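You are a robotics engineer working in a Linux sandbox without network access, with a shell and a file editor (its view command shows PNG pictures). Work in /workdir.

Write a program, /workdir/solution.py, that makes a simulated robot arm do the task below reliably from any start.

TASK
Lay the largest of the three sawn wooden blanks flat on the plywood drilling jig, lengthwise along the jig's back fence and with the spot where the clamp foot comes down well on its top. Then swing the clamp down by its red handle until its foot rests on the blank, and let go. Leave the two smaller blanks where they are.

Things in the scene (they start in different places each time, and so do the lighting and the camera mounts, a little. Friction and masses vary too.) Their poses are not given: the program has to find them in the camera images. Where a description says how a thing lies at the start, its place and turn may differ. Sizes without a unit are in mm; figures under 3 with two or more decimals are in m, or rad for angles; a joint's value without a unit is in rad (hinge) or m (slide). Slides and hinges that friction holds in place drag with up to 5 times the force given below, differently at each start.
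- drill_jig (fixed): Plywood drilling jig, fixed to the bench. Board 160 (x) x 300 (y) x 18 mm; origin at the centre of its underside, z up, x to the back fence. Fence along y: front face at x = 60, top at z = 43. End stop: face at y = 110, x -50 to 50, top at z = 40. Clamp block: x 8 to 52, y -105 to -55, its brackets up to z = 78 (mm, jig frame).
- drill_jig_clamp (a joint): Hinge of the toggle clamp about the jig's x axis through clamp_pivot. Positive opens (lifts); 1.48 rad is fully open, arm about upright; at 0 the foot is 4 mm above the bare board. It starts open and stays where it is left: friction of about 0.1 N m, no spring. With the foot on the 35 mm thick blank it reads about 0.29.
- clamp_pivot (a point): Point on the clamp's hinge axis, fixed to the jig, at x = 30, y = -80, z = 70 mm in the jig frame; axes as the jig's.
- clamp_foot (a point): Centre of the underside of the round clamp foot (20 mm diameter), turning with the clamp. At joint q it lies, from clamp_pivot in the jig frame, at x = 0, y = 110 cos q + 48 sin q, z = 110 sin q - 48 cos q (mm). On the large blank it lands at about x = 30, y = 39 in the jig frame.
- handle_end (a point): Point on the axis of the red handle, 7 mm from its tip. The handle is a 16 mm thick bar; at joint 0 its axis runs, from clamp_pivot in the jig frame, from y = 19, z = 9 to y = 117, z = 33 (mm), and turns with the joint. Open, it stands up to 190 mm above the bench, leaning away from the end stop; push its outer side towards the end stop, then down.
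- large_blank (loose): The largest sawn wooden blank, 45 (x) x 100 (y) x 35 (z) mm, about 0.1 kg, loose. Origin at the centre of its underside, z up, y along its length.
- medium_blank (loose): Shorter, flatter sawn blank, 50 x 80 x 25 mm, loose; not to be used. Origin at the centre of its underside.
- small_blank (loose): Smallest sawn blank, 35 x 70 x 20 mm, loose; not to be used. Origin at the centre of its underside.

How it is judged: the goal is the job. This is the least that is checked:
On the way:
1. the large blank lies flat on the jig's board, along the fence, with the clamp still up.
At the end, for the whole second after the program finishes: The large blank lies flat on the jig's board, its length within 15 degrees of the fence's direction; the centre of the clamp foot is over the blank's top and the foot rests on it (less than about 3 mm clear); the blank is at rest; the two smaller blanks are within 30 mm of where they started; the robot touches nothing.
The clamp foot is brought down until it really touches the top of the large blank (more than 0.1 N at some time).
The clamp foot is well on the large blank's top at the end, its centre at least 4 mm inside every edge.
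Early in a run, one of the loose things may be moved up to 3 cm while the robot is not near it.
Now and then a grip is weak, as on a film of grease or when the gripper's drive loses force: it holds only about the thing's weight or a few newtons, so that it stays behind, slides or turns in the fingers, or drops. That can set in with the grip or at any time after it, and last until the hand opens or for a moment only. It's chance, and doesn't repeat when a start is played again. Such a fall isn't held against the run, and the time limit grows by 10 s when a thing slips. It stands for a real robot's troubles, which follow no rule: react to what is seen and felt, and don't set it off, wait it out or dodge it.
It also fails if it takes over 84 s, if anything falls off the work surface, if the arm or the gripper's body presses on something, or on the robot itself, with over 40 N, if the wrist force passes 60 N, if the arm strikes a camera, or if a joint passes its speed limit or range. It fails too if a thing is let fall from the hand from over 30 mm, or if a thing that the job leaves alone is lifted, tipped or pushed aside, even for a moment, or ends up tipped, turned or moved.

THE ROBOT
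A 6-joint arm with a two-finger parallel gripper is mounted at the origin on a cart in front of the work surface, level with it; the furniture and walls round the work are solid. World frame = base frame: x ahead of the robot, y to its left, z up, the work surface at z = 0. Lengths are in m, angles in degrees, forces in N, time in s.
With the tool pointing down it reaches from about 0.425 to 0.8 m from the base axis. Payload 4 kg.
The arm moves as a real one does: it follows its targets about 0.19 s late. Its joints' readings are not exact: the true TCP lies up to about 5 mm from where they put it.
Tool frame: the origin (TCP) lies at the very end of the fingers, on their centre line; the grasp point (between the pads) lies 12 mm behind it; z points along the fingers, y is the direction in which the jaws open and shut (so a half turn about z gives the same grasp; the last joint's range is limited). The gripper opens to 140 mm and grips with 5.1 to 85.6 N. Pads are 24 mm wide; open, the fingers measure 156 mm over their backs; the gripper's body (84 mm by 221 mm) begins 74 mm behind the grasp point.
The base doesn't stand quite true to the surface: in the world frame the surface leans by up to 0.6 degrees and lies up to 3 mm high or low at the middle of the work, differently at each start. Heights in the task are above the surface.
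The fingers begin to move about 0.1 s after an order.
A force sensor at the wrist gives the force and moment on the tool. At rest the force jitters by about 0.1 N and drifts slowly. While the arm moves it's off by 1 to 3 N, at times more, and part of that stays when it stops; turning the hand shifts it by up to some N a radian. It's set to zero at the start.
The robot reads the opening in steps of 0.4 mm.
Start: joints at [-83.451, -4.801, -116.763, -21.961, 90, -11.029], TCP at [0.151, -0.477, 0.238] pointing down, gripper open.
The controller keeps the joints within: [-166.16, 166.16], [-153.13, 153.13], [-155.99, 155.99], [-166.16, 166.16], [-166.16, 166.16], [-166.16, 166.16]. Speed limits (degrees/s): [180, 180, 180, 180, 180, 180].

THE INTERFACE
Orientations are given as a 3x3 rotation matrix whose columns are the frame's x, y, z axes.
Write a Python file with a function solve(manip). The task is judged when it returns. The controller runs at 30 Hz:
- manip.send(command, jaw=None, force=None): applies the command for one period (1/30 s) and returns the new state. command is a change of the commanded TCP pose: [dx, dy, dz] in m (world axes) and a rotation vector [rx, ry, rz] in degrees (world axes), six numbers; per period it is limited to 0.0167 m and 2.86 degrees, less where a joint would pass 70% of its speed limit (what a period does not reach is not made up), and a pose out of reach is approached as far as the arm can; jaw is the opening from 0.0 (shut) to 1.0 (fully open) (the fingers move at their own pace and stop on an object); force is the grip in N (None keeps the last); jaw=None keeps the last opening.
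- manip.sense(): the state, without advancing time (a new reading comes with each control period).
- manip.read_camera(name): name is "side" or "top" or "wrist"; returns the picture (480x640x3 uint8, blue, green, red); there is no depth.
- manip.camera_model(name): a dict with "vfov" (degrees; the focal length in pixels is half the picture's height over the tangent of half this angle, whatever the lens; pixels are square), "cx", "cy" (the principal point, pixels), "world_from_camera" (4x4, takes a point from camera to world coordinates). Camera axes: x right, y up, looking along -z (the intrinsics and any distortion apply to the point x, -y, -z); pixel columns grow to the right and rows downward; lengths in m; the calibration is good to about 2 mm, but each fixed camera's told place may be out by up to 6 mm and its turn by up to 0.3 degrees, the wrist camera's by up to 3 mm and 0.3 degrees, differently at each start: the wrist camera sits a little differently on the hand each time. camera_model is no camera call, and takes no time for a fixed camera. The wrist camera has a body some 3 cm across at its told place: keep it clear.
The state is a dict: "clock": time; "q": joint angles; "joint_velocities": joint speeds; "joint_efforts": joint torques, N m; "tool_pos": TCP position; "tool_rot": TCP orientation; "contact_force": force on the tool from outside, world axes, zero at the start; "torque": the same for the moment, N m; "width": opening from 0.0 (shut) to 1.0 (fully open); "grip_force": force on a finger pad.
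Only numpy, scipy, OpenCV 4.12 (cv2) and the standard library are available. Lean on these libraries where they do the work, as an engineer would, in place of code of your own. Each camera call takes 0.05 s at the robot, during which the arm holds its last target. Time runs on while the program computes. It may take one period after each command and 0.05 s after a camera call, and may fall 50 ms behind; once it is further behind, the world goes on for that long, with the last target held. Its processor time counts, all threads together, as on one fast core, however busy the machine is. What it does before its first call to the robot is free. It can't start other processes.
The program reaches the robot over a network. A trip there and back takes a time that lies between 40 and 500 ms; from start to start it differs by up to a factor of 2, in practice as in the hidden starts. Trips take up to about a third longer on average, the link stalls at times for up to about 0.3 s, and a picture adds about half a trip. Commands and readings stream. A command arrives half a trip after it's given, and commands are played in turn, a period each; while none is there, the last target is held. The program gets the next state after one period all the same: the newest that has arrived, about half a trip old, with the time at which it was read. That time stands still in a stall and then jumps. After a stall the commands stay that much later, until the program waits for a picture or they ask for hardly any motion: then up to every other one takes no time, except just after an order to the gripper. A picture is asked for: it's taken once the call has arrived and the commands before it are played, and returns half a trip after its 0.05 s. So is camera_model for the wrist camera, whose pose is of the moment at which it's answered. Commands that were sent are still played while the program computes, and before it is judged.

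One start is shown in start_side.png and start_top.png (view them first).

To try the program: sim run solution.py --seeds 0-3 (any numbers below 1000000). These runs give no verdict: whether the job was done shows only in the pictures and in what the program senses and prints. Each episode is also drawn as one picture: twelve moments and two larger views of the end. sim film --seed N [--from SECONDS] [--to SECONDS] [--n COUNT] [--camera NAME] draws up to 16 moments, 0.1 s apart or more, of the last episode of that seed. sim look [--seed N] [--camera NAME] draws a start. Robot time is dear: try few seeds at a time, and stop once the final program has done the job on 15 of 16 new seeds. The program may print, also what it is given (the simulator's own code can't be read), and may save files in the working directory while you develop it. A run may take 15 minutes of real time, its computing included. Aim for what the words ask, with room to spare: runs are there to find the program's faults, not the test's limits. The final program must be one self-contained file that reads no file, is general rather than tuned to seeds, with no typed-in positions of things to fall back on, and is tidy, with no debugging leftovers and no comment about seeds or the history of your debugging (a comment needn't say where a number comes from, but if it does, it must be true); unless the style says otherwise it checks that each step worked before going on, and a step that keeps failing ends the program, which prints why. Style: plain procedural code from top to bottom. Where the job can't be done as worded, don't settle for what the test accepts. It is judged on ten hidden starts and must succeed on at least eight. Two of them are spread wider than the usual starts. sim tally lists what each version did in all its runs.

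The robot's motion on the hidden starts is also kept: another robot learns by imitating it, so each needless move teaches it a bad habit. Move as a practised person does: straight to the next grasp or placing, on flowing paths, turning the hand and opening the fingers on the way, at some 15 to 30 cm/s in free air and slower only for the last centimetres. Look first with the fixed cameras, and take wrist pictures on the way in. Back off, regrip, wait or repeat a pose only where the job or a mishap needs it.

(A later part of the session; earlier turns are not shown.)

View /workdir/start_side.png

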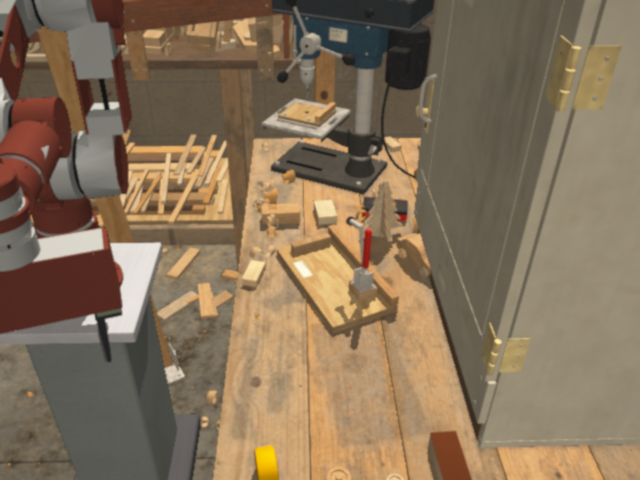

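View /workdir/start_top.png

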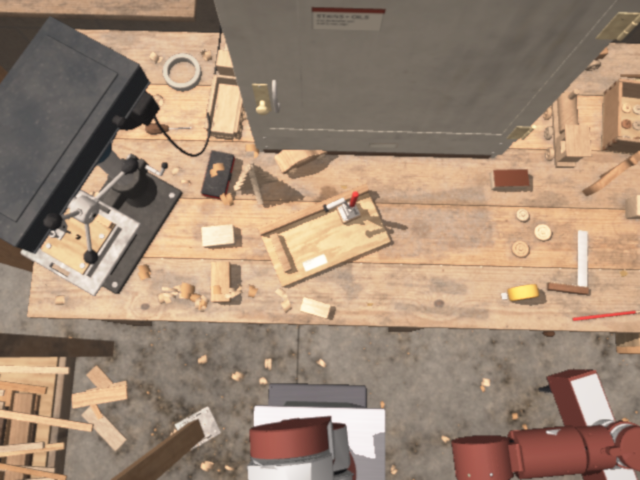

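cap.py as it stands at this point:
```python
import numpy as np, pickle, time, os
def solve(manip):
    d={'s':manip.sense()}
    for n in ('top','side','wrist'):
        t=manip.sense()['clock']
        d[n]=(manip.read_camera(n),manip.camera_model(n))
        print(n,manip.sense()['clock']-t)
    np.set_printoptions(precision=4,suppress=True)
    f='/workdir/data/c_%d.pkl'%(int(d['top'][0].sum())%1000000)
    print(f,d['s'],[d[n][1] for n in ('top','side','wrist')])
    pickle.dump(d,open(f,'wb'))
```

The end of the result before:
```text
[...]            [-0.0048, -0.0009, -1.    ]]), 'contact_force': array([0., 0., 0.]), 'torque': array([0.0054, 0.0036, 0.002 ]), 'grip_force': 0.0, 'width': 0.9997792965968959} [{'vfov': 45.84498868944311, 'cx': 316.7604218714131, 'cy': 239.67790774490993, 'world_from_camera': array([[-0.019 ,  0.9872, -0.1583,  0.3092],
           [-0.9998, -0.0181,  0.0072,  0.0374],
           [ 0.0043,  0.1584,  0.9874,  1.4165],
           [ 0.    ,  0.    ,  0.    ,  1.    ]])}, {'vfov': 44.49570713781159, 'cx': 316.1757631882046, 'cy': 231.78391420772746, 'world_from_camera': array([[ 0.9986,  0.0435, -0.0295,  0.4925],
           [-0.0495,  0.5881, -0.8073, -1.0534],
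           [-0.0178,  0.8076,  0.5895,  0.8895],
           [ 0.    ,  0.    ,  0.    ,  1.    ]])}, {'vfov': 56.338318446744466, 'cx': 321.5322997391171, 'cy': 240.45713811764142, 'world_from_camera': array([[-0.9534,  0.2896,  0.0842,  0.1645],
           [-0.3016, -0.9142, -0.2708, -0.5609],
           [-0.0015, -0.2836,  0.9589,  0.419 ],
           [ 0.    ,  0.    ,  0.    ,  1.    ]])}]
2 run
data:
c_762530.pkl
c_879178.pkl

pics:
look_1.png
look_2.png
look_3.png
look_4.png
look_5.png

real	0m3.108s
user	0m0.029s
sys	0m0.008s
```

```bash
cd /workdir; mv data/c_879178.pkl data/c_0.pkl; mv data/c_762530.pkl data/c_1.pkl; cat > cap.py <<'E'
import numpy as np, pickle
def solve(manip):
    d={'s':manip.sense()}
    for n in ('top','side'):
        d[n]=(manip.read_camera(n),manip.camera_model(n))
    pickle.dump(d,open('/workdir/data/last.pkl','wb'))
E
for s in $(seq 2 15); do sim run cap.py --seeds $s | head -1; mv data/last.pkl data/c_$s.pkl; done
cat > rect.py <<'E'
import numpy as np, cv2, pickle
def proj(m,P):
    T=m['world_from_camera']; c=(P-T[:3,3])@T[:3,:3]; f=240/np.tan(np.radians(m['vfov']/2))
    return np.stack([m['cx']+f*c[...,0]/-c[...,2], m['cy']-f*c[...,1]/-c[...,2]],-1)
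out=[]
for s in range(16):
    d=pickle.load(open(f'data/c_{s}.pkl','rb')); im,m=d['top']
    X,Y=np.meshgrid(np.arange(.9,.33,-.0018),np.arange(.55,-.35,-.0018),indexing='ij')
    uv=proj(m,np.stack([X,Y,X*0+.02],-1)).astype(np.float32)
    r=cv2.remap(im,uv[...,0],uv[...,1],cv2.INTER_CUBIC)
    for x in np.arange(.4,.9,.1):
        for y in np.arange(-.3,.55,.1): cv2.circle(r,(int((.55-y)/.0018),int((.9-x)/.0018)),1+int(abs(y)<.01),(255,0,0),-1)
    cv2.putText(r,str(s),(5,20),0,.7,(0,255,0),2);out.append(r)
cv2.imwrite('m.png',np.vstack([np.hstack(out[i:i+4]) for i in range(0,16,4)]))
E
python3 rect.py
```

View /workdir/m.png

```text
seed 2: ran (1.96 s)
seed 3: ran (1.9 s)
seed 4: ran (1.98 s)
seed 5: ran (2.36 s)
seed 6: ran (1.92 s)
seed 7: ran (2.13 s)
seed 8: ran (2.03 s)
seed 9: ran (2.02 s)
seed 10: ran (2.12 s)
seed 11: ran (2.13 s)
seed 12: ran (2.0 s)
seed 13: ran (2.01 s)
seed 14: ran (2.12 s)
seed 15: ran (2.13 s)
```

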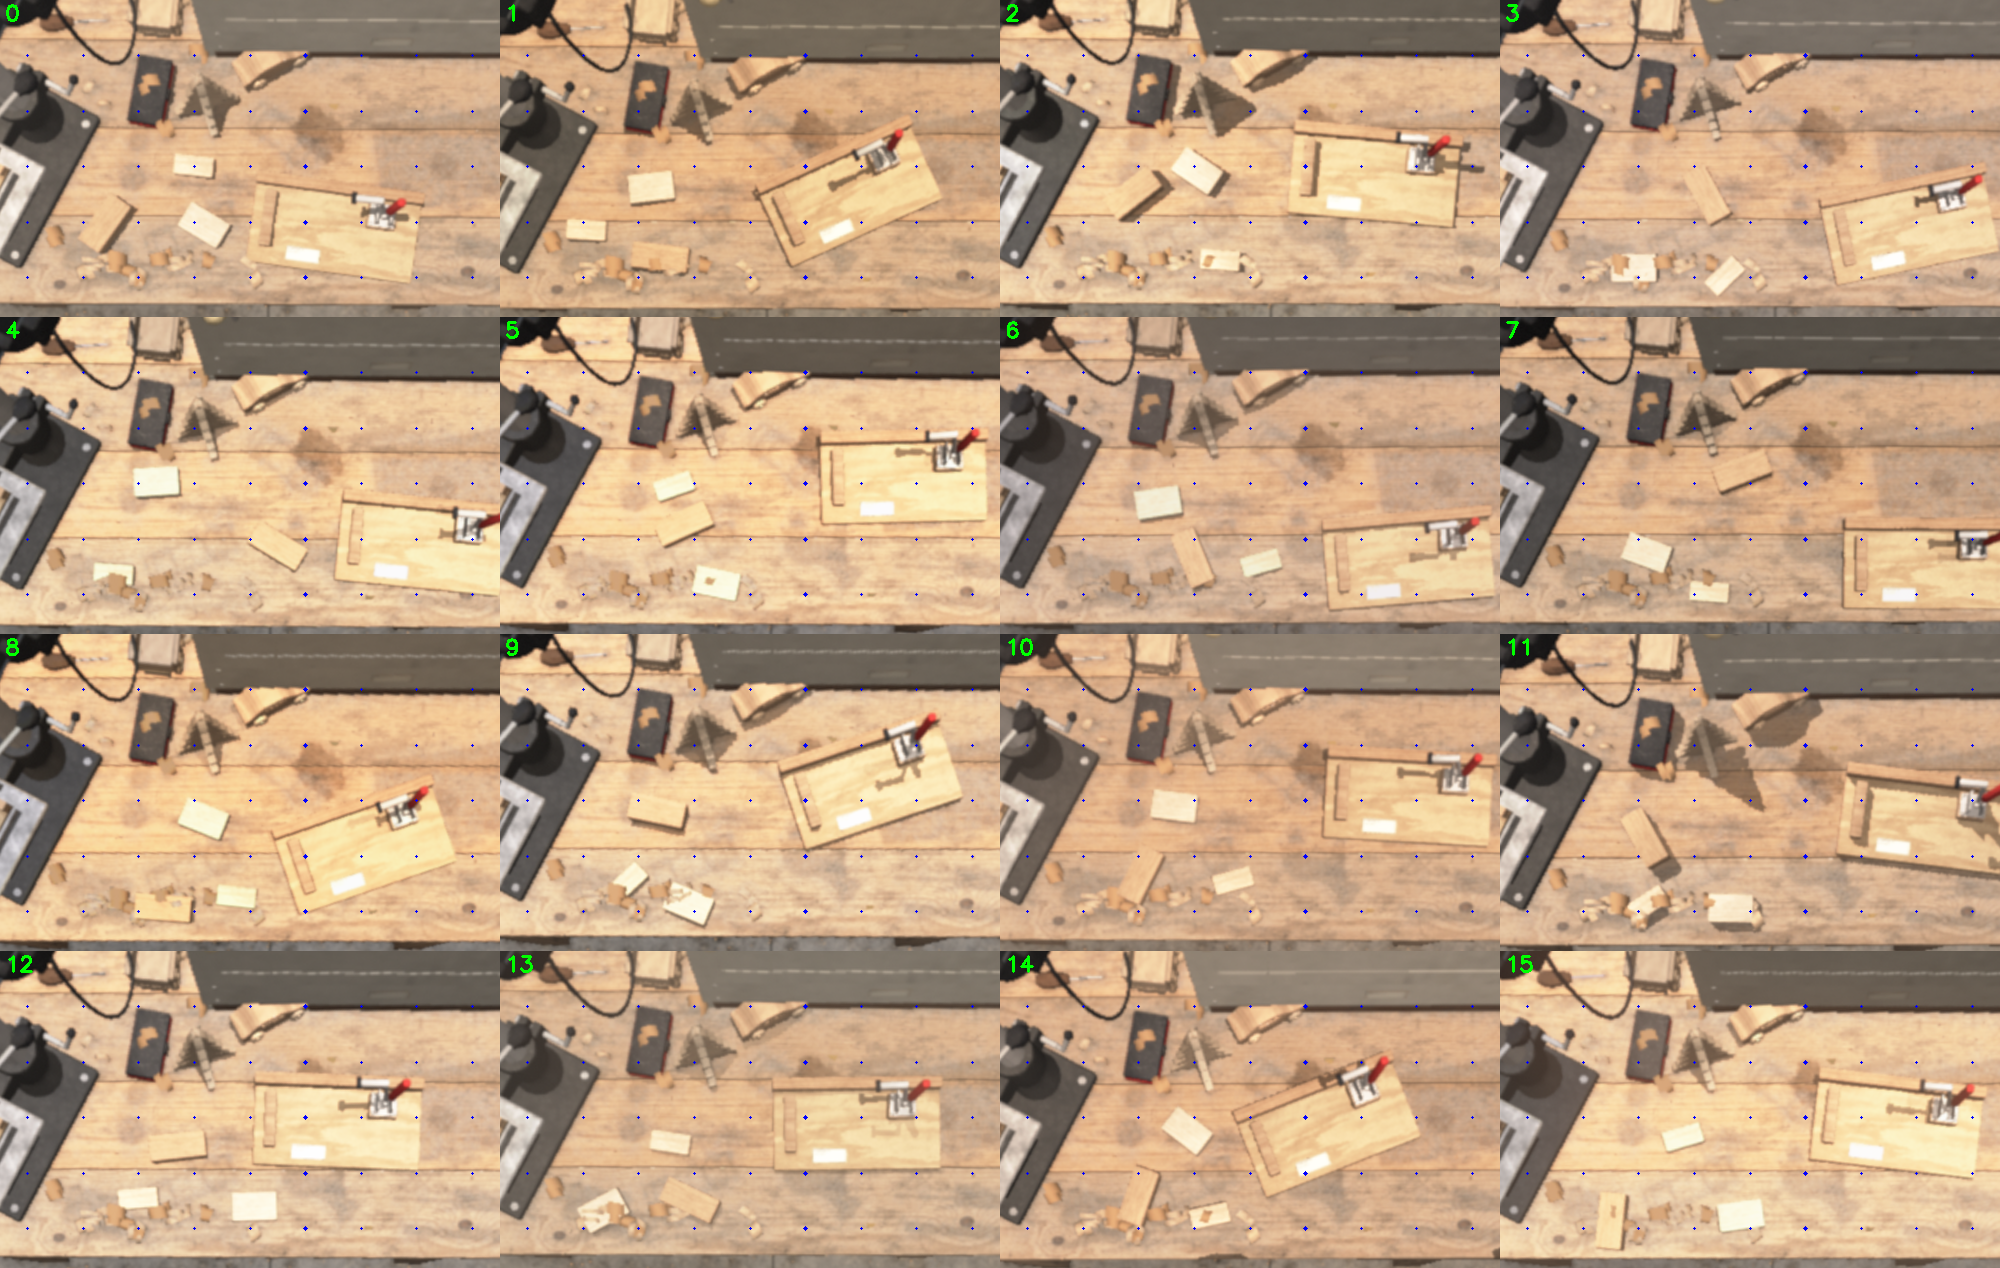

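```bash
cd /workdir; python3 -c "
import cv2,numpy as np,pickle
out=[]
for s in range(12):
    d=pickle.load(open(f'data/c_{s}.pkl','rb')); im,m=d['side']
    out.append(cv2.resize(im[150:390,210:450],None,fx=2.1,fy=2.1,interpolation=cv2.INTER_CUBIC))
cv2.imwrite('m.png',np.vstack([np.hstack(out[i:i+4]) for i in range(0,12,4)]))
for s in (0,1):
    d=pickle.load(open(f'data/c_{s}.pkl','rb'));T=np.eye(4);T[:3,:3]=d['s']['tool_rot'];T[:3,3]=d['s']['tool_pos']
    print(np.round(np.linalg.inv(T)@d['wrist'][1]['world_from_camera'],4))
"
```

View /workdir/m.png

```text
[[-4.000e-04  9.602e-01  2.792e-01  8.480e-02]
 [ 1.000e+00  3.000e-04  7.000e-04  1.260e-02]
 [ 6.000e-04  2.792e-01 -9.602e-01 -1.820e-01]
 [ 0.000e+00  0.000e+00  0.000e+00  1.000e+00]]
[[-4.000e-04  9.603e-01  2.790e-01  8.480e-02]
 [ 1.000e+00  2.000e-04  6.000e-04  1.260e-02]
 [ 5.000e-04  2.790e-01 -9.603e-01 -1.821e-01]
 [ 0.000e+00  0.000e+00  0.000e+00  1.000e+00]]
```

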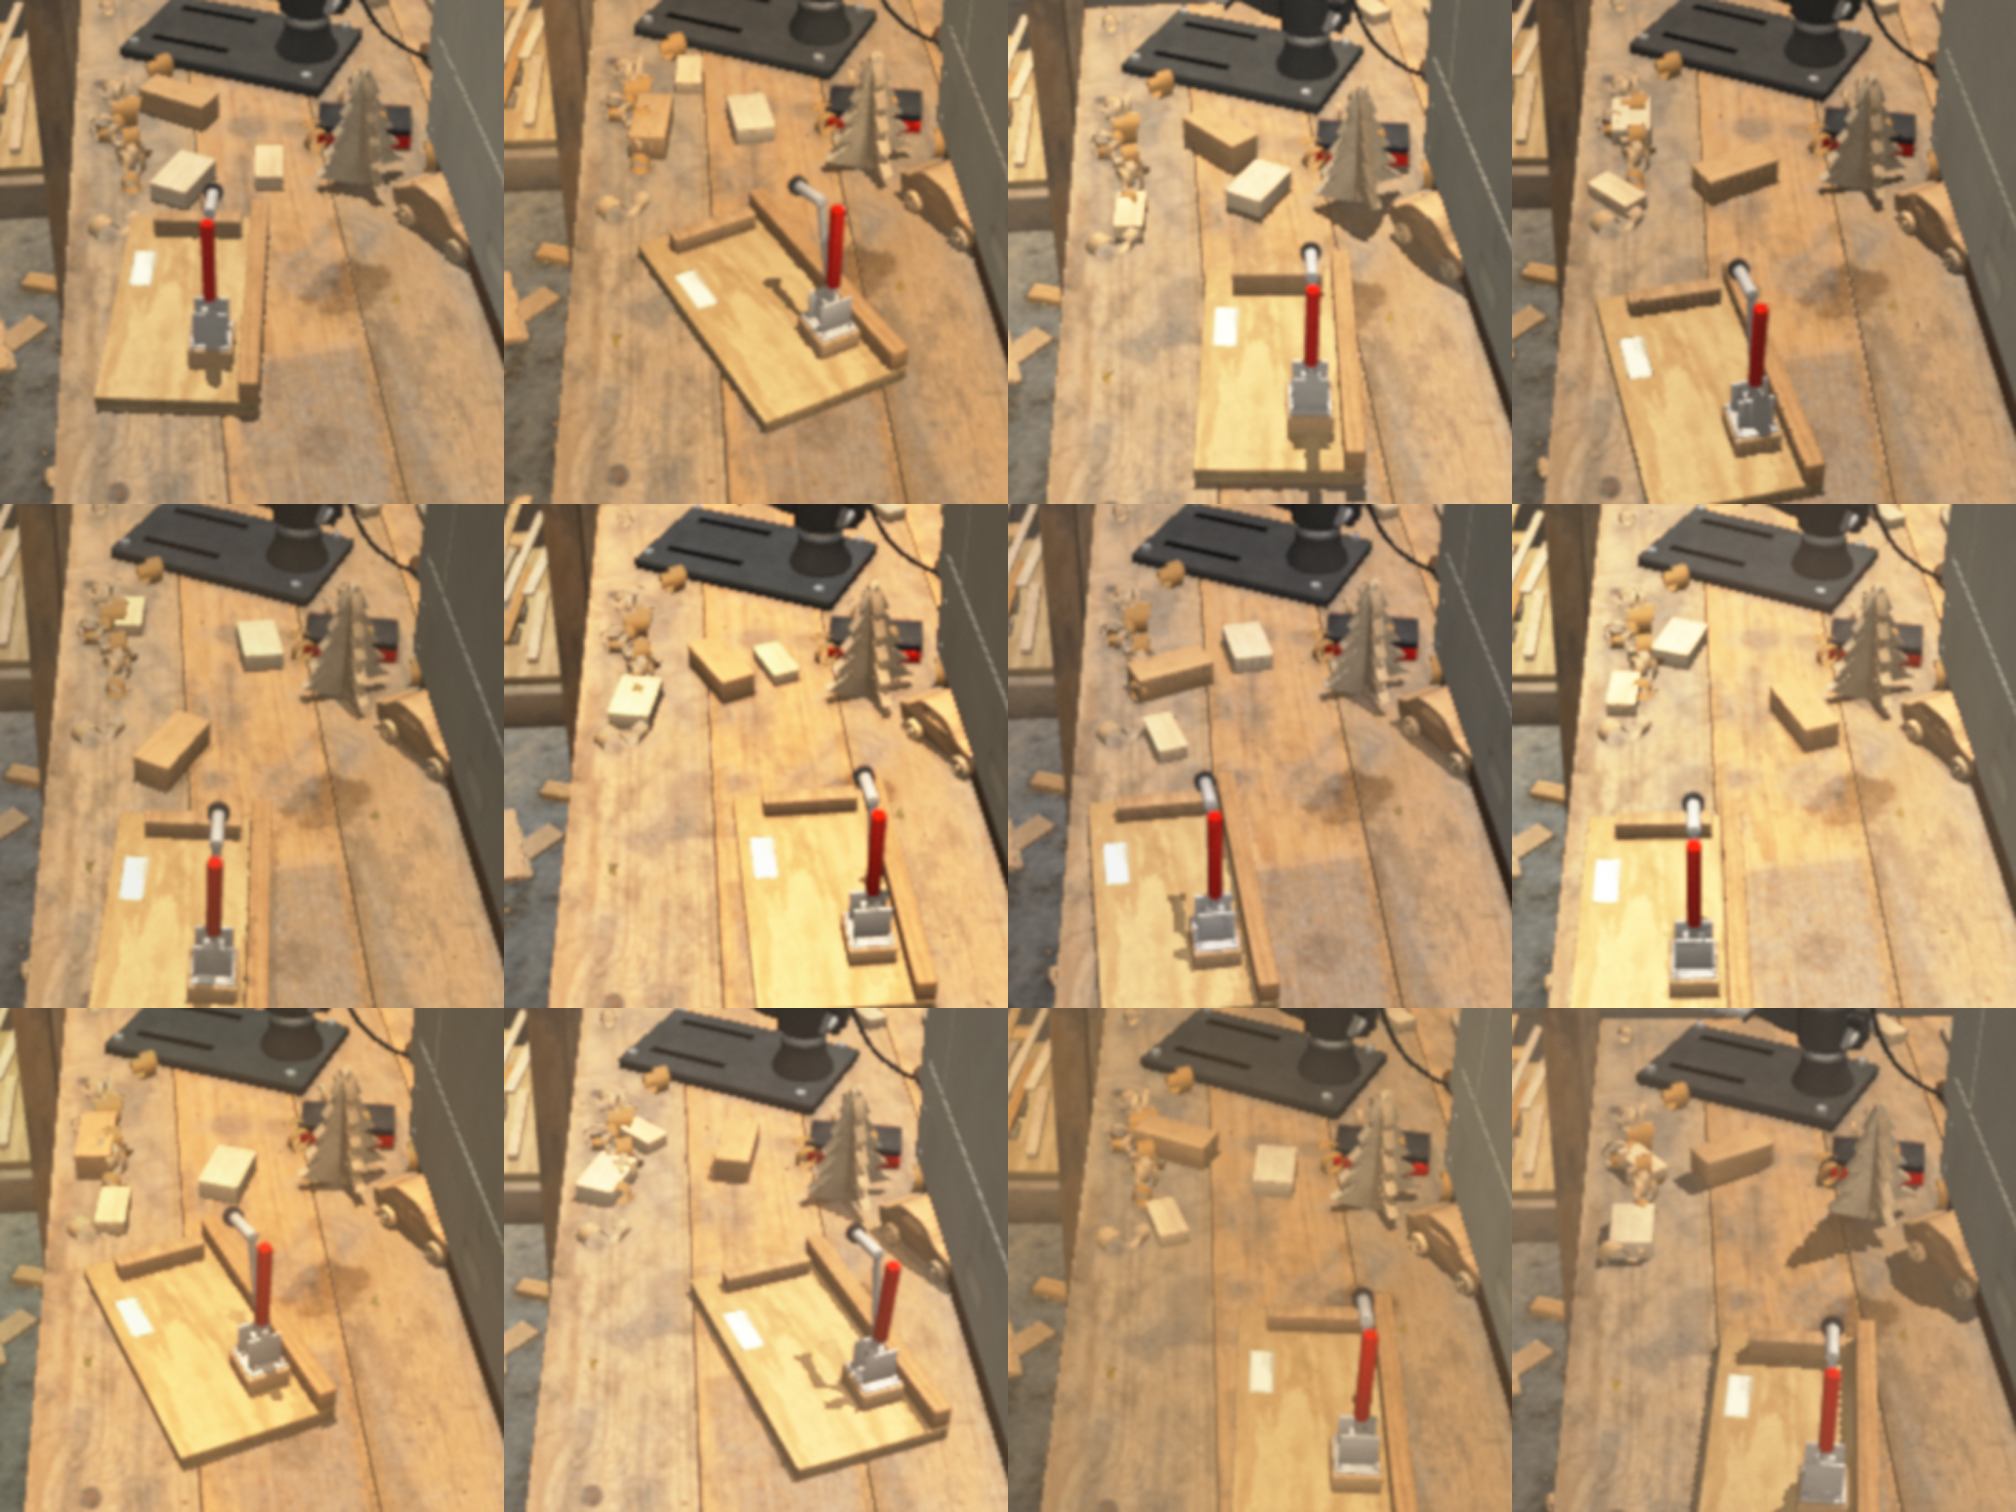

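```bash
cd /workdir; cat > vis.py <<'E'
import itertools

import cv2
import numpy as np
from scipy.interpolate import BSpline
from scipy.ndimage import gaussian_filter1d, maximum_filter
from scipy.spatial.transform import Rotation

cv2.setNumThreads(1)
MM = 0.001


def box(x0, x1, y0, y1, z0, z1):
    """Lower and upper corner, in m, of a box given in mm."""
    return np.array([[x0, y0, z0], [x1, y1, z1]]) * MM


# Shapes, as lists of boxes. A blank's frame is at its centre.
LARGE = [box(-22.5, 22.5, -50, 50, -17.5, 17.5)]
LARGE_ON_EDGE = [box(-17.5, 17.5, -50, 50, -22.5, 22.5)]
MEDIUM = [box(-25, 25, -40, 40, -12.5, 12.5)]
SMALL = [box(-17.5, 17.5, -35, 35, -10, 10)]
BOARD = box(-80, 80, -150, 150, 0, 18)
FENCE = box(60, 80, -150, 150, 18, 43)
END_STOP = box(-50, 50, 110, 130, 18, 40)
JIG = [BOARD, FENCE, END_STOP]
OPEN_CLAMP = [box(8, 52, -105, -55, 18, 78), box(18, 42, -112, -62, 78, 195), box(18, 42, -62, -20, 163, 190)]


# ---------------------------------------------------------------- geometry

def frame(position=(0, 0, 0), turn=(0, 0, 0)):
    """4x4 pose from a position and a rotation vector (or a stack of each)."""
    position = np.asarray(position, float)
    pose = np.tile(np.eye(4), position.shape[:-1] + (1, 1))
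    pose[..., :3, :3] = Rotation.from_rotvec(turn).as_matrix()
    pose[..., :3, 3] = position
    return pose


def apply(pose, points):
    return np.asarray(points) @ pose[:3, :3].T + pose[:3, 3]


def inv(pose):
    return np.linalg.inv(pose)


def yaw_of(pose):
    return np.arctan2(pose[1, 0], pose[0, 0])


def wrap(angle, period=2 * np.pi):
    return (angle + period / 2) % period - period / 2


# ------------------------------------------------------------------ vision

def make_view(picture, model, camera_pose):
    """A picture with its projection, and its log brightness and colour, which lighting alters little."""
    focal = picture.shape[0] / 2 / np.tan(np.radians(model["vfov"]) / 2)
    lens = np.array([[focal, 0, -model["cx"]], [0, -focal, -model["cy"]], [0, 0, -1]])
    mix = np.float32([[0.2, 0.5, 0.3], [-1.5, 0.75, 0.75], [0, -3, 3]])
    tone = cv2.transform(np.log(picture.astype(np.float32) + 20), mix)
    return {"picture": picture, "tone": tone, "blurred": {}, "eye": camera_pose[:3, 3],
            "matrix": lens @ inv(camera_pose)[:3]}


def project(view, poses, points):
    """Pixels of points given in the frame of a pose (or of each in a stack)."""
    matrix = (view["matrix"] @ poses).astype(np.float32)
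    pixels = matrix[..., :3] @ np.float32(points).T + matrix[..., 3:]
    return pixels[..., 0, :] / pixels[..., 2, :], pixels[..., 1, :] / pixels[..., 2, :]


def hidden(eye, points, pose, shape):
    """Which world points a shape hides from the eye."""
    eye, points = apply(inv(pose), eye), apply(inv(pose), points)
    result = np.zeros(len(points), bool)
    for low, high in shape:
        cuts = (np.array([low + 0.2 * MM, high - 0.2 * MM])[:, None] - eye) / (points - eye + 1e-12)
        enter, leave = cuts.min(0).max(1), cuts.max(0).min(1)
        result |= (enter < leave) & (enter < 1) & (leave > 0)
    return result


def visible_edges(view, pose, shape, blockers=()):
    """The shape's edges that the view can see, as short pieces of five points each."""
    pieces = []
    for corners in shape:
        for axis, i, j in itertools.product(range(3), (0, 1), (0, 1)):
            low, high = corners[:, axis]
            count = 5 * max(1, round((high - low) / 0.022))
            points = np.empty((count, 3))
            points[:, axis] = low + (high - low) * (np.arange(count) + 0.5) / count
            points[:, axis - 1], points[:, axis - 2] = corners[i, axis - 1], corners[j, axis - 2]
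            pieces.append(points)
    points = np.vstack(pieces)
    u, v = project(view, pose, points)
    seen = (u > 4) & (u < 635) & (v > 4) & (v < 475)
    for blocker in [(pose, shape), *blockers]:
        seen &= ~hidden(view["eye"], apply(pose, points), *blocker)
    return points.reshape(-1, 5, 3)[seen.reshape(-1, 5).all(1)]


def strength(step):
    """Colour steps mapped to 0..1, so that many faint edges count for more than a few strong ones."""
    size = np.sqrt(np.einsum("...c,...c", step, step))
    return size / (size + 0.1)


def edge_scores(view, poses, pieces, blur):
    """For each pose, how well the pieces lie on edges of the picture, 0..1."""
    if blur not in view["blurred"]:
        view["blurred"][blur] = cv2.GaussianBlur(view["tone"], (0, 0), 0.6 * blur)
    tone = view["blurred"][blur]
    u, v = project(view, poses, pieces.reshape(-1, 3))
    du, dv = u[:, 4::5] - u[:, ::5], v[:, 4::5] - v[:, ::5]
    length = np.hypot(du, dv) + 1e-3
    nu, nv = np.repeat(-dv / length * blur, 5, 1), np.repeat(du / length * blur, 5, 1)
    step = (cv2.remap(tone, u + nu, v + nv, cv2.INTER_LINEAR, borderMode=cv2.BORDER_REPLICATE)
            - cv2.remap(tone, u - nu, v - nv, cv2.INTER_LINEAR, borderMode=cv2.BORDER_REPLICATE))
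    step = cv2.resize(step, length.shape[::-1], interpolation=cv2.INTER_AREA)
    return (strength(step) * length).sum(1) / length.sum(1)


def fit(view, pose, shape, spread, blurs, blockers=(), tries=150):
    """Best (score, pose) near a pose, by a shrinking random search.

    spread: how far to search along and about the shape's axes, in mm and degrees."""
    random = np.random.default_rng(0)
    spread = np.r_[np.array(spread[:3]) * MM, np.radians(spread[3:])]
    pieces = visible_edges(view, pose, shape, blockers)
    if len(pieces) < 4:
        return 0.0, pose
    best, shifts = np.zeros(6), random.normal(size=(tries, 6)) * spread
    for blur in blurs:
        shifts[0] = best
        scores = edge_scores(view, pose @ frame(shifts[:, :3], shifts[:, 3:]), pieces, blur)
        elite = shifts[np.argsort(-scores)[:tries // 10]]
        best = elite[0]
        shifts = best + random.normal(size=(tries, len(elite))) @ (elite - elite.mean(0)) / np.sqrt(len(elite))
    return float(scores.max()), pose @ frame(best[:3], best[3:])


def outline_guesses(view, corners, z, centre, reach, cell, count):
    """Level poses at height z, within reach of centre, where the picture shows a box's top outline."""
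    half = round((reach + corners[1, 1]) / cell)
    a, b = np.round(corners[1, :2] / cell).astype(int)
    grid = np.array([[cell, 0, -half * cell], [0, cell, -half * cell], [0, 0, corners[1, 2]], [0, 0, 1]])
    near = np.hypot(*np.ogrid[-half:half, -half:half]) * cell < reach
    found = []
    for yaw in np.radians(np.arange(0, 90, 5)):
        plane = frame([*centre[:2], z], [0, 0, yaw])
        flat = cv2.warpPerspective(view["tone"], view["matrix"] @ plane @ grid, (2 * half, 2 * half),
                                   flags=cv2.INTER_LINEAR | cv2.WARP_INVERSE_MAP, borderMode=cv2.BORDER_REPLICATE)
        run = round(0.011 / cell) * 2 + 1
        step_x = strength(cv2.sepFilter2D(flat, -1, np.array([-1., 0, 1]), np.ones(run) / run))
        step_y = strength(cv2.sepFilter2D(flat, -1, np.ones(run) / run, np.array([-1., 0, 1])))
        for w, h, turn in ((a, b, 0), (b, a, np.pi / 2)):
            sides, ends = cv2.blur(step_x, (1, 2 * h + 1)), cv2.blur(step_y, (2 * w + 1, 1))
            score = near * np.roll(sides, w, 1) * np.roll(sides, -w, 1) * np.roll(ends, h, 0) * np.roll(ends, -h, 0)
            rows, cols = np.nonzero((score == cv2.dilate(score, np.ones((7, 7)))) & (score > 0))
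            for k in np.argsort(-score[rows, cols])[:count]:
                spot = apply(plane, [(cols[k] - half) * cell, (rows[k] - half) * cell, 0])
                found.append((score[rows[k], cols[k]], spot, yaw + turn))
    kept = []
    for _, spot, yaw in sorted(found, key=lambda item: -item[0]):
        if all(np.linalg.norm(spot - s) > 4 * cell or abs(wrap(yaw - y, np.pi)) > 0.25 for s, y in kept):
            kept.append((spot, yaw))
        if len(kept) == count:
            break
    return [frame(spot, [0, 0, yaw]) for spot, yaw in kept]
E
cat > dbg.py <<'E'
import cv2,numpy as np
def draw(V,img,view,pose,shape,col,k=1,blockers=()):
    p=V.visible_edges(view,pose,shape,blockers).reshape(-1,3)
    if not len(p): return
    u,v=V.project(view,pose,p)
    for a,b in zip(u,v): cv2.circle(img,(int(((a+.5)*k-.5)*16),int(((b+.5)*k-.5)*16)),12,col,-1,cv2.LINE_AA,4)
E
cat > t1.py <<'E'
import pickle,time,vis as V
from vis import *
from dbg import draw
out=[]
for s in range(16):
    d=pickle.load(open(f'data/c_{s}.pkl','rb'))
    t=time.process_time()
    top,side=[make_view(*d[n],d[n][1]['world_from_camera']) for n in('top','side')]
    im=cv2.resize(top['picture'],None,fx=1.5,fy=1.5)
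    for nm,sh,col in(('L',LARGE,(255,0,0)),('M',MEDIUM,(0,160,0)),('S',SMALL,(0,0,255)),('J',JIG,(255,0,255))):
        g=outline_guesses(top,sh[0],-sh[0][0,2],(.55,0),.5,.0025 if nm!='J' else .004,10 if nm!='J' else 4)
        if nm=='J': g+= [p@frame(turn=(0,0,np.pi)) for p in g]
        r=[]
        for i,p in enumerate(g):
            a,p=fit(top,p,sh,(2,2,0,0,0,2) if nm!='J' else (8,8,0,0,0,2),(1,1) if nm!='J' else (2,2,1,1),tries=60 if nm!='J' else 150)
            b,q=fit(side,p,sh,(7,7,0,0,0,0),(1,1),tries=100)
            r.append((a+b,a,b,i,p,q))
        r.sort(key=lambda x:-x[0]); p=r[0][4]
        o=[x for x in r if np.linalg.norm(x[4][:3,3]-p[:3,3])>.03 or nm=='J' and x is not r[0]][:2]
        print(s,nm,' | '.join('%.2f %.2f #%d (%.3f %.3f %.0f)'%(x[1],x[2],x[3],*x[4][:2,3],np.degrees(yaw_of(x[4]))) for x in r[:1]+o),np.round((r[0][5]-p)[:2,3]*1000))
        draw(V,im,top,p,sh,col,1.5)
    print(time.process_time()-t)
    out.append(im[220:520,200:700])
cv2.imwrite('m.png',np.vstack([np.hstack(out[i:i+4]) for i in range(0,16,4)]))
E
OMP_NUM_THREADS=1 python3 t1.py
```

View /workdir/m.png

```text
0 L 0.66 0.53 #0 (0.717 0.275 78) | 0.55 0.59 #2 (0.773 0.281 163) | 0.55 0.55 #8 (0.777 0.278 150) [-0.  8.]
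0 M 0.75 0.70 #0 (0.497 0.184 149) | 0.71 0.56 #5 (0.725 0.284 97) | 0.60 0.66 #7 (0.769 0.271 171) [-8.  4.]
0 S 0.75 0.75 #0 (0.605 0.204 173) | 0.70 0.77 #1 (0.779 0.270 161) | 0.67 0.75 #8 (0.748 0.276 163) [-10.   3.]
0 J 0.46 0.51 #4 (0.790 0.399 -12) | 0.50 0.46 #0 (0.786 0.392 164) | 0.52 0.43 #1 (0.076 0.011 -0) [-14.   2.]
0.709061846
1 L 0.72 0.58 #0 (0.729 -0.466 3) | 0.64 0.60 #4 (0.620 -0.153 24) | 0.64 0.58 #7 (0.629 -0.147 25) [7. 2.]
1 M 0.76 0.73 #0 (0.563 0.280 7) | 0.64 0.68 #3 (0.621 -0.126 15) | 0.74 0.57 #6 (0.705 0.287 60) [  7. -13.]
1 S 0.65 0.80 #1 (0.770 0.278 166) | 0.73 0.70 #0 (0.489 0.398 178) | 0.67 0.67 #5 (0.618 -0.125 9) [  6. -11.]
1 J 0.63 0.67 #1 (0.557 -0.079 25) | 0.52 0.54 #5 (0.558 -0.078 -156) | 0.57 0.44 #0 (0.069 0.002 -0) [  5. -11.]
0.6979749399999999
2 L 0.67 0.64 #2 (0.587 0.188 147) | 0.65 0.54 #3 (0.609 -0.230 174) | 0.65 0.52 #4 (0.717 0.277 83) [10. 12.]
2 M 0.78 0.74 #0 (0.594 0.196 145) | 0.68 0.57 #7 (0.702 0.279 172) | 0.65 0.60 #1 (0.771 0.268 166) [-4.  8.]
2 S 0.67 0.74 #1 (0.782 0.274 161) | 0.70 0.66 #4 (0.434 0.156 178) | 0.73 0.49 #5 (0.714 0.277 67) [-5. 12.]
2 J 0.67 0.61 #4 (0.587 -0.123 -5) | 0.48 0.52 #7 (0.791 0.402 -13) | 0.53 0.48 #3 (0.788 0.396 164) [-5.  3.]
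0.7181914819999999
3 L 0.65 0.59 #3 (0.574 -0.271 16) | 0.67 0.56 #2 (0.710 0.271 78) | 0.62 0.56 #5 (0.708 0.268 87) [-22.   8.]
3 M 0.77 0.58 #2 (0.713 0.277 72) | 0.69 0.64 #3 (0.419 0.311 0) | 0.66 0.67 #6 (0.542 -0.235 12) [ 4. -5.]
3 S 0.65 0.78 #0 (0.774 0.268 161) | 0.73 0.67 #1 (0.405 0.148 44) | 0.68 0.58 #6 (0.561 -0.258 10) [ 2. -2.]
3 J 0.58 0.70 #3 (0.497 -0.184 12) | 0.56 0.64 #5 (0.601 0.495 -118) | 0.51 0.64 #1 (0.591 0.503 60) [ 3. -4.]
0.7209987150000003
4 L 0.70 0.81 #5 (0.725 -0.473 3) | 0.67 0.52 #2 (0.704 0.276 78) | 0.61 0.57 #4 (0.524 -0.310 173) [ 12. -16.]
4 M 0.79 0.76 #0 (0.604 0.270 5) | 0.73 0.53 #1 (0.699 0.282 66) | 0.72 0.53 #6 (0.710 0.277 84) [ 2. -0.]
4 S 0.66 0.76 #0 (0.768 0.271 162) | 0.66 0.57 #3 (0.522 -0.324 173) | 0.70 0.51 #4 (0.539 -0.310 -1) [3. 5.]
4 J 0.49 0.51 #4 (0.778 0.393 -13) | 0.51 0.47 #0 (0.775 0.392 163) | 0.51 0.45 #5 (0.757 0.395 -3) [-3.  0.]
0.7224912059999999
5 L 0.69 0.66 #1 (0.729 -0.468 2) | 0.66 0.60 #5 (0.648 -0.274 1) | 0.72 0.47 #0 (0.066 -0.052 98) [  5. -11.]
5 M 0.77 0.74 #0 (0.422 0.162 168) | 0.69 0.64 #4 (0.653 -0.277 1) | 0.76 0.57 #3 (0.713 0.280 73) [-4.  7.]
5 S 0.77 0.77 #0 (0.599 0.239 19) | 0.65 0.78 #6 (0.773 0.269 164) | 0.72 0.56 #3 (0.661 -0.246 100) [-4.  8.]
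5 J 0.67 0.71 #1 (0.615 -0.179 1) | 0.64 0.70 #0 (0.613 -0.172 3) | 0.53 0.55 #5 (0.615 -0.178 -179) [-1.  1.]
0.9098313260000004
6 L 0.64 0.54 #2 (0.711 0.276 79) | 0.75 0.30 #0 (0.056 -0.052 99) | 0.56 0.48 #5 (0.845 0.360 -0) [15.  6.]
6 M 0.78 0.76 #0 (0.567 0.267 9) | 0.71 0.54 #1 (0.706 0.282 65) | 0.66 0.56 #7 (0.718 0.274 89) [4. 9.]
6 S 0.75 0.67 #0 (0.459 0.081 16) | 0.63 0.75 #1 (0.777 0.273 170) | 0.59 0.73 #2 (0.779 0.273 -2) [ 3. 10.]
6 J 0.59 0.70 #0 (0.468 -0.182 4) | 0.52 0.56 #3 (0.433 -0.187 1) | 0.52 0.48 #4 (0.467 -0.184 -175) [1. 8.]
0.7960209630000001
7 L 0.62 0.60 #5 (0.487 -0.269 -179) | 0.67 0.53 #1 (0.713 0.277 81) | 0.61 0.58 #0 (0.492 -0.314 5) [-3. 14.]
7 M 0.75 0.74 #0 (0.477 0.288 160) | 0.68 0.60 #3 (0.495 -0.321 3) | 0.72 0.56 #7 (0.719 0.279 83) [-9.  4.]
7 S 0.71 0.74 #5 (0.407 0.175 176) | 0.66 0.75 #1 (0.779 0.275 164) | 0.79 0.59 #4 (0.078 -0.058 98) [-8.  3.]
7 J 0.62 0.66 #2 (0.457 -0.216 0) | 0.60 0.64 #0 (0.432 -0.217 1) | 0.63 0.52 #6 (0.434 -0.218 -180) [-7. -1.]
0.7419834420000004
8 L 0.65 0.62 #2 (0.408 0.254 175) | 0.62 0.63 #1 (0.578 -0.185 17) | 0.64 0.52 #9 (0.710 0.273 83) [ 4. -8.]
8 M 0.79 0.74 #0 (0.569 0.185 158) | 0.75 0.54 #5 (0.713 0.279 71) | 0.71 0.55 #1 (0.591 -0.189 23) [ 1. -9.]
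8 S 0.77 0.69 #0 (0.429 0.126 174) | 0.65 0.74 #2 (0.771 0.270 160) | 0.69 0.62 #4 (0.579 -0.163 4) [  2. -10.]
8 J 0.54 0.48 #0 (0.780 0.390 163) | 0.51 0.50 #4 (0.783 0.394 -13) | 0.52 0.46 #5 (0.770 0.397 -6) [-15.   1.]
0.7191530779999997
9 L 0.66 0.61 #4 (0.580 0.267 167) | 0.71 0.51 #0 (0.717 0.281 74) | 0.68 0.53 #6 (0.717 0.280 63) [-13.  -1.]
9 M 0.79 0.69 #0 (0.416 0.213 157) | 0.77 0.52 #1 (0.711 0.284 67) | 0.70 0.57 #3 (0.709 -0.202 22) [-16.  -1.]
9 S 0.66 0.77 #3 (0.778 0.274 165) | 0.72 0.63 #0 (0.701 -0.176 108) | 0.69 0.60 #8 (0.705 -0.181 120) [-13.   3.]
9 J 0.65 0.68 #0 (0.639 -0.112 18) | 0.56 0.55 #4 (0.639 -0.118 -162) | 0.48 0.41 #1 (0.120 -0.002 0) [-15.  -4.]
0.7198680609999997
10 L 0.66 0.81 #1 (0.735 -0.468 179) | 0.65 0.54 #3 (0.712 0.279 77) | 0.58 0.54 #6 (0.708 0.276 88) [ -0. -16.]
10 M 0.74 0.68 #0 (0.592 0.238 172) | 0.73 0.52 #4 (0.713 0.284 68) | 0.70 0.54 #5 (0.716 0.280 82) [-4. 11.]
10 S 0.63 0.76 #2 (0.776 0.274 166) | 0.71 0.55 #0 (0.458 0.132 16) | 0.70 0.48 #8 (0.709 0.275 70) [-3. 15.]
10 J 0.62 0.59 #4 (0.610 -0.187 -3) | 0.52 0.50 #1 (0.587 -0.186 -1) | 0.51 0.46 #5 (0.588 -0.185 179) [-3.  9.]
0.6952878179999997
11 L 0.71 0.50 #0 (0.698 0.275 77) | 0.58 0.47 #2 (0.732 0.465 171) | 0.59 0.45 #7 (0.634 -0.313 1) [19.  7.]
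11 M 0.74 0.62 #0 (0.407 0.137 -2) | 0.68 0.56 #2 (0.684 0.276 163) | 0.73 0.49 #6 (0.706 0.276 82) [7. 1.]
11 S 0.65 0.77 #5 (0.760 0.271 165) | 0.71 0.58 #7 (0.415 0.287 30) | 0.74 0.49 #4 (0.697 0.274 68) [13. 11.]
11 J 0.66 0.59 #5 (0.567 -0.213 -7) | 0.66 0.59 #4 (0.567 -0.213 -7) | 0.59 0.44 #0 (0.555 -0.213 173) [10.  2.]
0.7024615300000008
12 L 0.68 0.55 #0 (0.712 0.279 77) | 0.64 0.58 #6 (0.622 -0.158 -2) | 0.69 0.37 #3 (0.129 0.110 178) [3. 1.]
12 M 0.75 0.74 #1 (0.442 0.093 1) | 0.76 0.57 #0 (0.707 0.285 67) | 0.73 0.59 #5 (0.711 0.284 60) [-9. -2.]
12 S 0.72 0.75 #0 (0.457 0.304 4) | 0.65 0.79 #1 (0.778 0.276 168) | 0.65 0.73 #5 (0.774 0.276 157) [-10.  -7.]
12 J 0.48 0.52 #4 (0.785 0.402 -12) | 0.51 0.48 #5 (0.764 0.400 -3) | 0.51 0.47 #0 (0.782 0.398 164) [-16.   1.]
0.7169073529999999
13 L 0.56 0.70 #9 (0.452 0.208 154) | 0.65 0.58 #2 (0.717 0.278 76) | 0.59 0.62 #8 (0.623 -0.146 -0) [-7.  5.]
13 M 0.63 0.66 #2 (0.433 0.366 29) | 0.67 0.60 #9 (0.723 0.286 99) | 0.70 0.57 #0 (0.711 0.284 66) [-9.  2.]
13 S 0.74 0.70 #0 (0.558 0.247 170) | 0.62 0.80 #2 (0.780 0.274 164) | 0.60 0.78 #6 (0.782 0.274 -6) [-10.   2.]
13 J 0.63 0.69 #2 (0.590 -0.093 1) | 0.50 0.52 #6 (0.589 -0.090 -180) | 0.52 0.43 #1 (0.077 -0.005 -0) [-9.  2.]
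0.724280619
14 L 0.69 0.65 #0 (0.737 -0.466 4) | 0.69 0.54 #1 (0.710 0.282 80) | 0.66 0.53 #5 (0.708 0.287 68) [ -1. -16.]
14 M 0.75 0.72 #0 (0.578 0.215 142) | 0.78 0.58 #3 (0.711 0.289 71) | 0.75 0.58 #1 (0.702 0.290 67) [ -1. -16.]
14 S 0.65 0.79 #7 (0.767 0.281 163) | 0.75 0.52 #2 (0.704 0.283 69) | 0.71 0.55 #0 (0.655 -0.096 115) [  1. -10.]
14 J 0.59 0.65 #0 (0.587 -0.035 22) | 0.50 0.50 #4 (0.589 -0.040 -159) | 0.52 0.41 #1 (0.125 0.015 1) [ -2. -14.]
0.7036362510000007
15 L 0.69 0.67 #2 (0.733 -0.470 177) | 0.66 0.58 #4 (0.611 -0.266 173) | 0.74 0.48 #1 (0.064 -0.045 98) [ -0. -12.]
15 M 0.75 0.70 #0 (0.425 0.117 7) | 0.68 0.59 #2 (0.704 0.287 67) | 0.65 0.57 #9 (0.717 0.278 88) [ 0. -7.]
15 S 0.75 0.75 #0 (0.568 0.222 16) | 0.62 0.81 #3 (0.774 0.277 166) | 0.66 0.62 #8 (0.627 -0.182 174) [-2. -7.]
15 J 0.65 0.65 #4 (0.590 -0.166 -6) | 0.51 0.46 #0 (0.592 -0.166 173) | 0.45 0.46 #7 (0.746 0.343 -176) [-2. -5.]
0.7120403419999999
```

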